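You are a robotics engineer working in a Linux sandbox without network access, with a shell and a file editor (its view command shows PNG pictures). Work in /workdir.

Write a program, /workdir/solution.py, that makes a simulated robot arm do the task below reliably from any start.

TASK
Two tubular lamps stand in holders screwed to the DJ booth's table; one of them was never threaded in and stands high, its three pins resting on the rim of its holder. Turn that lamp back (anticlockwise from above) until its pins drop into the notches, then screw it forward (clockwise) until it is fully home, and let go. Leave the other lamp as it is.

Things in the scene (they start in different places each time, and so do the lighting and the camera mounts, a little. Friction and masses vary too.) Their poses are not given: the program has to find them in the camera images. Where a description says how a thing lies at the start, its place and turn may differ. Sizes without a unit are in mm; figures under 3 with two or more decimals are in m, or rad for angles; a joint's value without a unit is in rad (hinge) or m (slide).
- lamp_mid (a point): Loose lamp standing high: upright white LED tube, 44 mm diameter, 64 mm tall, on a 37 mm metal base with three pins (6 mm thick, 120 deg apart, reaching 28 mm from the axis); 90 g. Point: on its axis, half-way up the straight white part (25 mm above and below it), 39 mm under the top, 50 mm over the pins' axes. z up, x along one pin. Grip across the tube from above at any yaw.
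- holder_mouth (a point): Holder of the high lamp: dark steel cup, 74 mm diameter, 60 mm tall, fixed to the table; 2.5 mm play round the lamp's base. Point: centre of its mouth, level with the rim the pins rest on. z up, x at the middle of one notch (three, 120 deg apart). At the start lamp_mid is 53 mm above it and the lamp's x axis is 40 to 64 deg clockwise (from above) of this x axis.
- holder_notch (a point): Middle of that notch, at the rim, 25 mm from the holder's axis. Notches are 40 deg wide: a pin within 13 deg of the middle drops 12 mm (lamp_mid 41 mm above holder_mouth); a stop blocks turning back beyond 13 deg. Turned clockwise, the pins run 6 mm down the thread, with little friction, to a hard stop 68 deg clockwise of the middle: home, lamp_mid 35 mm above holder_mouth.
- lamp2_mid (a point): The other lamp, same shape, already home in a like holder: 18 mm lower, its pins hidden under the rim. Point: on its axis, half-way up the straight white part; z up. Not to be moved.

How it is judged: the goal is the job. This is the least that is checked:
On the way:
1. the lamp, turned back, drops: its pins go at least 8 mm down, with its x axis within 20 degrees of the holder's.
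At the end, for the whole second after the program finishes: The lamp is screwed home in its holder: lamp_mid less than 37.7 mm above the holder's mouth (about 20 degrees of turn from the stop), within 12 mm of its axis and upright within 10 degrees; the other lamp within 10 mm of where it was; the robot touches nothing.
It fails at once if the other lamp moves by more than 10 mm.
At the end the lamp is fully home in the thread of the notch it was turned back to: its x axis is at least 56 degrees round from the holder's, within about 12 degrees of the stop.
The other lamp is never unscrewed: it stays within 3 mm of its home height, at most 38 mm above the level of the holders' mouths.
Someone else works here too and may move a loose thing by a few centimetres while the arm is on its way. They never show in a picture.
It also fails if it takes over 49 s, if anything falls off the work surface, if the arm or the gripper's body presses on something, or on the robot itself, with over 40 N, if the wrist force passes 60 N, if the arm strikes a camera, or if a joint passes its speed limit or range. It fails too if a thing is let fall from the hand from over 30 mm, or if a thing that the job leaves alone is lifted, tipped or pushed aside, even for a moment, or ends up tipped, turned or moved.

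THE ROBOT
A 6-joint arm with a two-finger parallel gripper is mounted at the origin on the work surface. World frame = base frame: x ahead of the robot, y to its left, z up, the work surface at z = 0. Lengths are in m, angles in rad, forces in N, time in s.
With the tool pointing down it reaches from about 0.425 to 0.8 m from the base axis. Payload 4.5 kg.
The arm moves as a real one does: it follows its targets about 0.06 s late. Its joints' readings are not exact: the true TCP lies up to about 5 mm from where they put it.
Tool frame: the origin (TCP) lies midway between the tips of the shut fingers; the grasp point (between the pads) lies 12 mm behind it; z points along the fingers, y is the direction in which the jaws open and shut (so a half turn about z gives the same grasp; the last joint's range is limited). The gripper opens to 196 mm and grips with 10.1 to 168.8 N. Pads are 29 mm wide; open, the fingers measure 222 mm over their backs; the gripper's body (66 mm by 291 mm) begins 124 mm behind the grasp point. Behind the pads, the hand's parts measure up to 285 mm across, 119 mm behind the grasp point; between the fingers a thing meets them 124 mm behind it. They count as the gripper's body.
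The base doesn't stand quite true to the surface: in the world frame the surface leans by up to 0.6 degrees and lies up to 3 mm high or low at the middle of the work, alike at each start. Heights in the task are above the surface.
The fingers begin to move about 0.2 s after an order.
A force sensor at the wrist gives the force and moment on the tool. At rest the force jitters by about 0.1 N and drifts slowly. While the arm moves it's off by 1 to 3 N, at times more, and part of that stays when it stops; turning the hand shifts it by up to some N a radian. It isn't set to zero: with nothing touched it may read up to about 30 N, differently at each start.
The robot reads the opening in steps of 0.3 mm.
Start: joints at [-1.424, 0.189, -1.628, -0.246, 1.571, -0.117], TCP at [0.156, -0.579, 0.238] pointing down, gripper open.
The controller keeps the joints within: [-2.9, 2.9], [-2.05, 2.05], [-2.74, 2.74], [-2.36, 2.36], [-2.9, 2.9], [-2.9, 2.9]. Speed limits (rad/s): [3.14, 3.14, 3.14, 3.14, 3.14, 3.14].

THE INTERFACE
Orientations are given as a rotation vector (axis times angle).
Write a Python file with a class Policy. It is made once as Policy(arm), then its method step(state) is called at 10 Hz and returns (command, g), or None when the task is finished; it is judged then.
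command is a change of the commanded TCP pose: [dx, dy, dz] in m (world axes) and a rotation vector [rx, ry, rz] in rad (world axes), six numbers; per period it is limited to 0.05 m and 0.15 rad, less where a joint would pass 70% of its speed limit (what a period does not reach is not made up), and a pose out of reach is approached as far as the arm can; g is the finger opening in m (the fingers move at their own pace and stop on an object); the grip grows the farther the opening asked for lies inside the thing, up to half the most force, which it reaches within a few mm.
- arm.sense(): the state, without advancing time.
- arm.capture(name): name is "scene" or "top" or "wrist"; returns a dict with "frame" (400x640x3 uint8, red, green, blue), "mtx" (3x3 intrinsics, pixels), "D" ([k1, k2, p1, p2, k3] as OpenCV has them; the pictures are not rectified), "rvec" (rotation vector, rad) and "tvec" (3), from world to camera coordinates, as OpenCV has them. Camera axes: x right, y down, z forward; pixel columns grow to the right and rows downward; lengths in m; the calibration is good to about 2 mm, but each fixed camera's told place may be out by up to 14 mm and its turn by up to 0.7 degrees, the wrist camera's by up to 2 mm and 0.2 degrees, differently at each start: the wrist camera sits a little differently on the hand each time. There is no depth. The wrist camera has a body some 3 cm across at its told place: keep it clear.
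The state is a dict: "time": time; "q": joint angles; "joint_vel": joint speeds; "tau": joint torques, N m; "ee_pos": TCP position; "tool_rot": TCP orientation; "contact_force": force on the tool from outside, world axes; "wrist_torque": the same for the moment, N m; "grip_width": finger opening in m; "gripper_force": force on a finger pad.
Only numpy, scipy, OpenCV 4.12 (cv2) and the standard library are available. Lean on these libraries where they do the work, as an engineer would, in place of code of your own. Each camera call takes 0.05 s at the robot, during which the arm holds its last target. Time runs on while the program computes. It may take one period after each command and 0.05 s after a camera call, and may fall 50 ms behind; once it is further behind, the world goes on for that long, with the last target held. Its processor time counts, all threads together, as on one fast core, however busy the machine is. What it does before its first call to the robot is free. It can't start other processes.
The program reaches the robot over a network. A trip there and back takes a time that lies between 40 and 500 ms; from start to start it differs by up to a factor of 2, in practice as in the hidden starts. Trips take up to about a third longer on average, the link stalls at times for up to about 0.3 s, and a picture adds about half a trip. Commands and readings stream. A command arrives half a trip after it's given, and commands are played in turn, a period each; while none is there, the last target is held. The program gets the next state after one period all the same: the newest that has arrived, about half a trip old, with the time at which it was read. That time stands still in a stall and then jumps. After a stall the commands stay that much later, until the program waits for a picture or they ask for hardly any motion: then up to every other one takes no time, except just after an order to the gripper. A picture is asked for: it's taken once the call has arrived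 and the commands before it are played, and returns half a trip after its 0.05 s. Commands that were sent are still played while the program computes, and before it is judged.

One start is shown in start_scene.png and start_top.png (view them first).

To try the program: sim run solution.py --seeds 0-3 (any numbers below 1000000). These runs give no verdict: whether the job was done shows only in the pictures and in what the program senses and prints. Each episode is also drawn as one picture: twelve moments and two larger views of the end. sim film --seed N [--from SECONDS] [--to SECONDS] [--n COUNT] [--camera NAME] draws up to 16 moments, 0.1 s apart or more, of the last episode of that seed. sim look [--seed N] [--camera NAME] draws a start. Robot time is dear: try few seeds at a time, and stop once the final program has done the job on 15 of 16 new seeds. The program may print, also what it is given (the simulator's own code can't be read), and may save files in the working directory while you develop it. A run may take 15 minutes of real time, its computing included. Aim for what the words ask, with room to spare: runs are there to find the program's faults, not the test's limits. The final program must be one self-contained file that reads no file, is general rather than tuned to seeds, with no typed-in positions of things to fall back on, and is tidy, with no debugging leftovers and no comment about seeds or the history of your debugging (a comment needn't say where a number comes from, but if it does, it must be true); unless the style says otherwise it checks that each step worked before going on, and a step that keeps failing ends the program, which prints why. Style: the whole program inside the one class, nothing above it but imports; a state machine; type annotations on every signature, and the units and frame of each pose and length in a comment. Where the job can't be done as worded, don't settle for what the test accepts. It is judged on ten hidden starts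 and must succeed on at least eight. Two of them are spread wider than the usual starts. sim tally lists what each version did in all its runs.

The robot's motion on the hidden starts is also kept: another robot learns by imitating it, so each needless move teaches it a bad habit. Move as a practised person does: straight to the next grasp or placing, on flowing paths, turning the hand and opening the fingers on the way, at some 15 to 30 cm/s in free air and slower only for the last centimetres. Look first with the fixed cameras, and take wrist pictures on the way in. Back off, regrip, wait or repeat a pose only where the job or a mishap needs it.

View /workdir/start_scene.png

View /workdir/start_top.png

```bash
cd /workdir; ls -la; sim --help; sim run --help; sim look --help; sim film --help; python3 -c "import numpy, scipy, cv2; print(numpy.__version__, scipy.__version__, cv2.__version__)"; nproc
```

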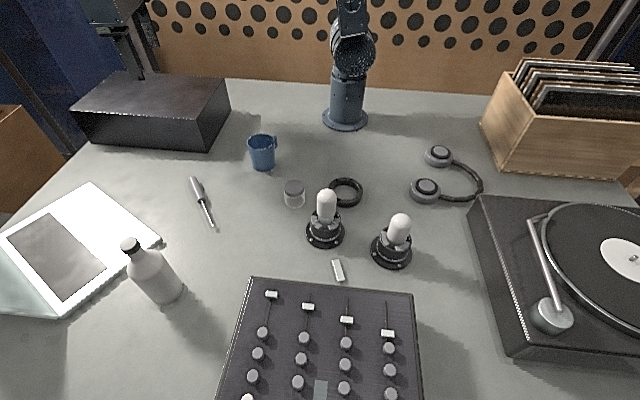

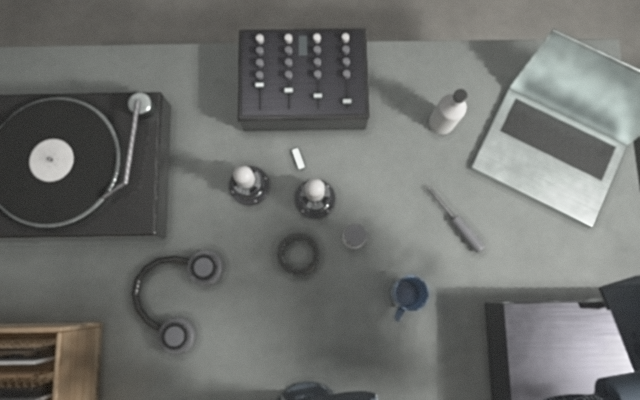

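```text
total 732
drwxr-xr-x  3 agent agent   4096 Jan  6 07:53 .
drwxr-xr-x 23 root  root    4096 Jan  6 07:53 ..
drwxr-xr-x  2 agent agent   4096 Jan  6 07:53 pics
-rw-r--r--  1 agent agent 419382 Jan  1  1970 start_scene.png
-rw-r--r--  1 agent agent 315216 Jan  1  1970 start_top.png
usage: sim [-h] {run,look,film,tally} ...

positional arguments:
  {run,look,film,tally}

options:
  -h, --help            show this help message and exit
usage: sim run [-h] [--seeds SEEDS] [--film] program

positional arguments:
  program

options:
  -h, --help     show this help message and exit
  --seeds SEEDS
  --film
usage: sim look [-h] [--seed SEED] [--camera CAMERA]

options:
  -h, --help       show this help message and exit
  --seed SEED
  --camera CAMERA
usage: sim film [-h] [--seed SEED] [--from START] [--to STOP] [--n N]
                [--camera CAMERA]

options:
  -h, --help       show this help message and exit
  --seed SEED
  --from START
  --to STOP
  --n N
  --camera CAMERA
2.3.5 1.16.1 4.12.0
4
```

```bash
cd /workdir; for s in 1 2 3; do for c in scene top wrist; do sim look --seed $s --camera $c; done; done; ls pics; sim tally
```

```text
picture: /workdir/pics/look_1.png
picture: /workdir/pics/look_2.png
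picture: /workdir/pics/look_3.png
picture: /workdir/pics/look_4.png
picture: /workdir/pics/look_5.png
picture: /workdir/pics/look_6.png
picture: /workdir/pics/look_7.png
picture: /workdir/pics/look_8.png
picture: /workdir/pics/look_9.png
look_1.png
look_2.png
look_3.png
look_4.png
look_5.png
look_6.png
look_7.png
look_8.png
look_9.png
no runs yet
```

```bash
cd /workdir; python3 -c "
import cv2,numpy as np
ims=[cv2.imread(f'pics/look_{i}.png') for i in range(1,10)]
print([i.shape for i in ims])
cv2.imwrite('m.png',np.vstack([np.hstack(ims[i:i+3]) for i in (0,3,6)]))"
```

View /workdir/m.png

```text
[(400, 640, 3), (400, 640, 3), (400, 640, 3), (400, 640, 3), (400, 640, 3), (400, 640, 3), (400, 640, 3), (400, 640, 3), (400, 640, 3)]
```

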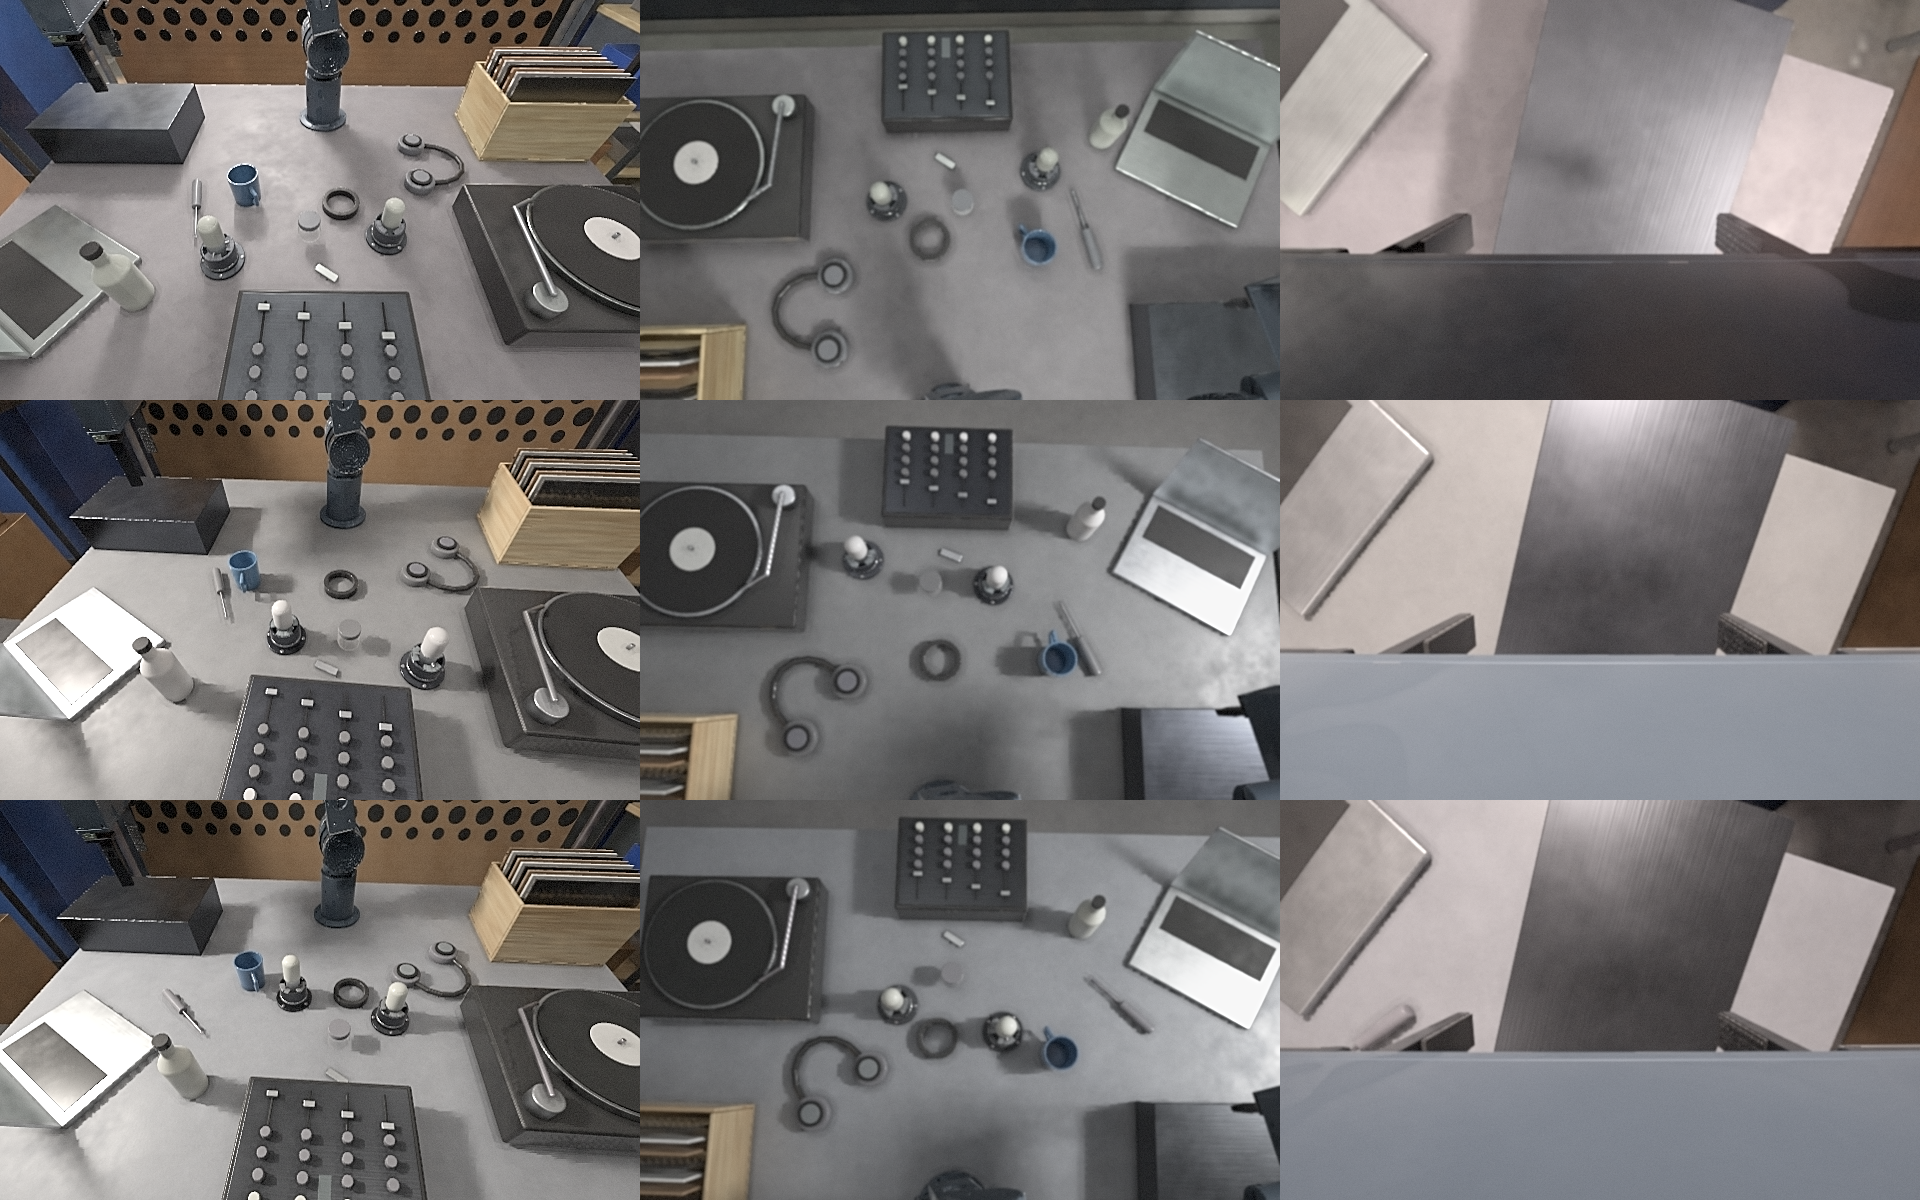

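```bash
cd /workdir; mkdir -p data; cat > probe.py <<'E'
import numpy as np, pickle, time, os
class Policy:
    def __init__(s, arm):
        s.arm=arm
    def step(s, st):
        d={'st':st}
        print(st)
        for c in ('scene','top','wrist'):
            d[c]=s.arm.capture(c); print(c, s.arm.sense()['time'], {k:np.round(v,4).tolist() for k,v in d[c].items() if k!='frame'})
        n=len([f for f in os.listdir('data') if f.startswith('p')])
        pickle.dump(d,open(f'data/p{time.time():.3f}.pkl','wb'))
        return None
E
sim run probe.py --seeds 0-1; ls data
```

```text
seed 0: ran (1.67 s)
  peaks (forces smoothed over 0.04 s; joint_speed as a share of its limit): {'wrist_N': 0.05, 'joint_speed': 0.0}
  printed:
    {'time': 0.0, 'q': array([-1.42399993,  0.18928104, -1.62802408, -0.24561654,  1.57080188,
           -0.11700357]), 'joint_vel': array([ 6.10797889e-04, -3.61296130e-04, -8.73334353e-04,  3.67589268e-04,
           -6.73721672e-04, -8.32313475e-05]), 'tau': array([-1.35488447e-01, -3.72460335e+01,  3.14310612e+01, -8.23861733e+00,
           -1.75849225e-02,  3.02954208e-03]), 'ee_pos': array([ 0.15644779, -0.57909035,  0.23810351]), 'tool_rot': array([-2.49380811e+00,  1.90960602e+00,  9.99419688e-04]), 'contact_force': array([  3.58804838,   6.78887329, -11.36451408]), 'wrist_torque': array([ 0.23628126, -0.0131915 ,  0.06720777]), 'gripper_force': 0.0, 'grip_width': 0.196384}
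    scene 0.1 {'mtx': [[298.3995, 0.0, 317.3685], [0.0, 298.3995, 195.976], [0.0, 0.0, 1.0]], 'D': [-0.0032, 0.0, 0.0, 0.0, 0.0], 'rvec': [1.7448, 1.8905, -0.6826], 'tvec': [0.0602, -0.2898, 1.1088]}
    top 0.2083 {'mtx': [[515.082, 0.0, 321.5424], [0.0, 515.082, 197.6358], [0.0, 0.0, 1.0]], 'D': [-0.0138, 0.0, 0.0, 0.0, 0.0], 'rvec': [2.1088, -2.1361, 0.2058], 'tvec': [-0.032, 0.5206, 1.1691]}
    wrist 0.35 {'mtx': [[313.0474, 0.0, 316.969], [0.0, 313.0474, 202.3936], [0.0, 0.0, 1.0]], 'D': [-0.0269, 0.0, 0.0, 0.0, 0.0], 'rvec': [-0.4084, 3.0744, 0.303], 'tvec': [-0.0036, 0.5626, 0.6036]}
seed 1: ran (1.65 s)
  peaks (forces smoothed over 0.04 s; joint_speed as a share of its limit): {'wrist_N': 0.05, 'joint_speed': 0.0}
  printed:
    {'time': 0.0, 'q': array([-1.42399814,  0.18928269, -1.62802658, -0.24561833,  1.57080239,
           -0.11699882]), 'joint_vel': array([-8.62138201e-05,  1.30048513e-04, -7.24673771e-04,  7.45133918e-04,
            1.26584434e-03,  7.96237363e-04]), 'tau': array([-1.33772125e-01, -3.72564121e+01,  3.14349784e+01, -8.23744194e+00,
           -8.83892866e-03,  7.23406105e-03]), 'ee_pos': array([ 0.15644893, -0.57908959,  0.23810162]), 'tool_rot': array([-2.49380369e+00,  1.90960849e+00,  1.00152896e-03]), 'contact_force': array([ 0.98131596, -6.54857415, -2.93255885]), 'wrist_torque': array([ 0.02093539, -0.00311397,  0.02103485]), 'gripper_force': 0.0, 'grip_width': 0.196384}
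    scene 0.1 {'mtx': [[298.3995, 0.0, 317.3685], [0.0, 298.3995, 195.976], [0.0, 0.0, 1.0]], 'D': [-0.0032, 0.0, 0.0, 0.0, 0.0], 'rvec': [1.7794, 1.8078, -0.6817], 'tvec': [0.0198, -0.2958, 1.0877]}
    top 0.2167 {'mtx': [[515.082, 0.0, 321.5424], [0.0, 515.082, 197.6358], [0.0, 0.0, 1.0]], 'D': [-0.0138, 0.0, 0.0, 0.0, 0.0], 'rvec': [2.0912, -2.1345, 0.2035], 'tvec': [-0.0032, 0.5069, 1.1844]}
    wrist 0.3333 {'mtx': [[313.0474, 0.0, 316.969], [0.0, 313.0474, 202.3936], [0.0, 0.0, 1.0]], 'D': [-0.0269, 0.0, 0.0, 0.0, 0.0], 'rvec': [-0.4084, 3.0744, 0.303], 'tvec': [-0.0036, 0.5626, 0.6036]}
2 run
p1799222108.762.pkl
p1799222109.530.pkl
```

```bash
cd /workdir; cat > a.py <<'E'
import pickle,glob,cv2,numpy as np
from scipy.spatial.transform import Rotation as R
np.set_printoptions(precision=4,suppress=True)
fs=sorted(glob.glob('data/p*.pkl'))
for f in fs:
    d=pickle.load(open(f,'rb'))
    for c in ('scene','top','wrist'):
        Rc=R.from_rotvec(d[c]['rvec']).as_matrix(); C=-Rc.T@d[c]['tvec']
        print(c,C,Rc[2])
    Rt=R.from_rotvec(d['st']['tool_rot']).as_matrix()
    print(Rt, Rt.T@(C-d['st']['ee_pos']), Rt.T@Rc.T,sep='\n')
d=pickle.load(open(fs[0],'rb'))
a=d['scene']['frame'][170:290,270:450,::-1]; b=d['top']['frame'][130:250,200:380,::-1]
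cv2.imwrite('m.png',cv2.resize(np.hstack([a,b]),None,fx=5,fy=5,interpolation=cv2.INTER_CUBIC))
E
python3 a.py
```

View /workdir/m.png

```text
scene [ 0.9467 -0.0147  0.6119] [-0.6678 -0.0004 -0.7443]
top [ 0.2617 -0.0204  1.2612] [ 0.1984  0.0056 -0.9801]
wrist [ 0.1711 -0.6473  0.4822] [-0.0506  0.1885 -0.9808]
[[ 0.2607 -0.9654 -0.0001]
 [-0.9654 -0.2607  0.0009]
 [-0.0009 -0.0001 -1.    ]]
[ 0.0695  0.0036 -0.2442]
[[ 0.0003 -0.9809 -0.1943]
 [ 1.      0.0003 -0.0002]
 [ 0.0003 -0.1943  0.9809]]
scene [0.9403 0.0044 0.6579] [-0.6452 -0.0411 -0.7629]
top [ 0.2891 -0.034   1.2467] [ 0.1896 -0.0038 -0.9819]
wrist [ 0.1711 -0.6473  0.4822] [-0.0506  0.1885 -0.9808]
[[ 0.2608 -0.9654 -0.0001]
 [-0.9654 -0.2608  0.0009]
 [-0.0009 -0.0001 -1.    ]]
[ 0.0695  0.0036 -0.2442]
[[ 0.0003 -0.9809 -0.1943]
 [ 1.      0.0003 -0.0002]
 [ 0.0003 -0.1943  0.9809]]
```

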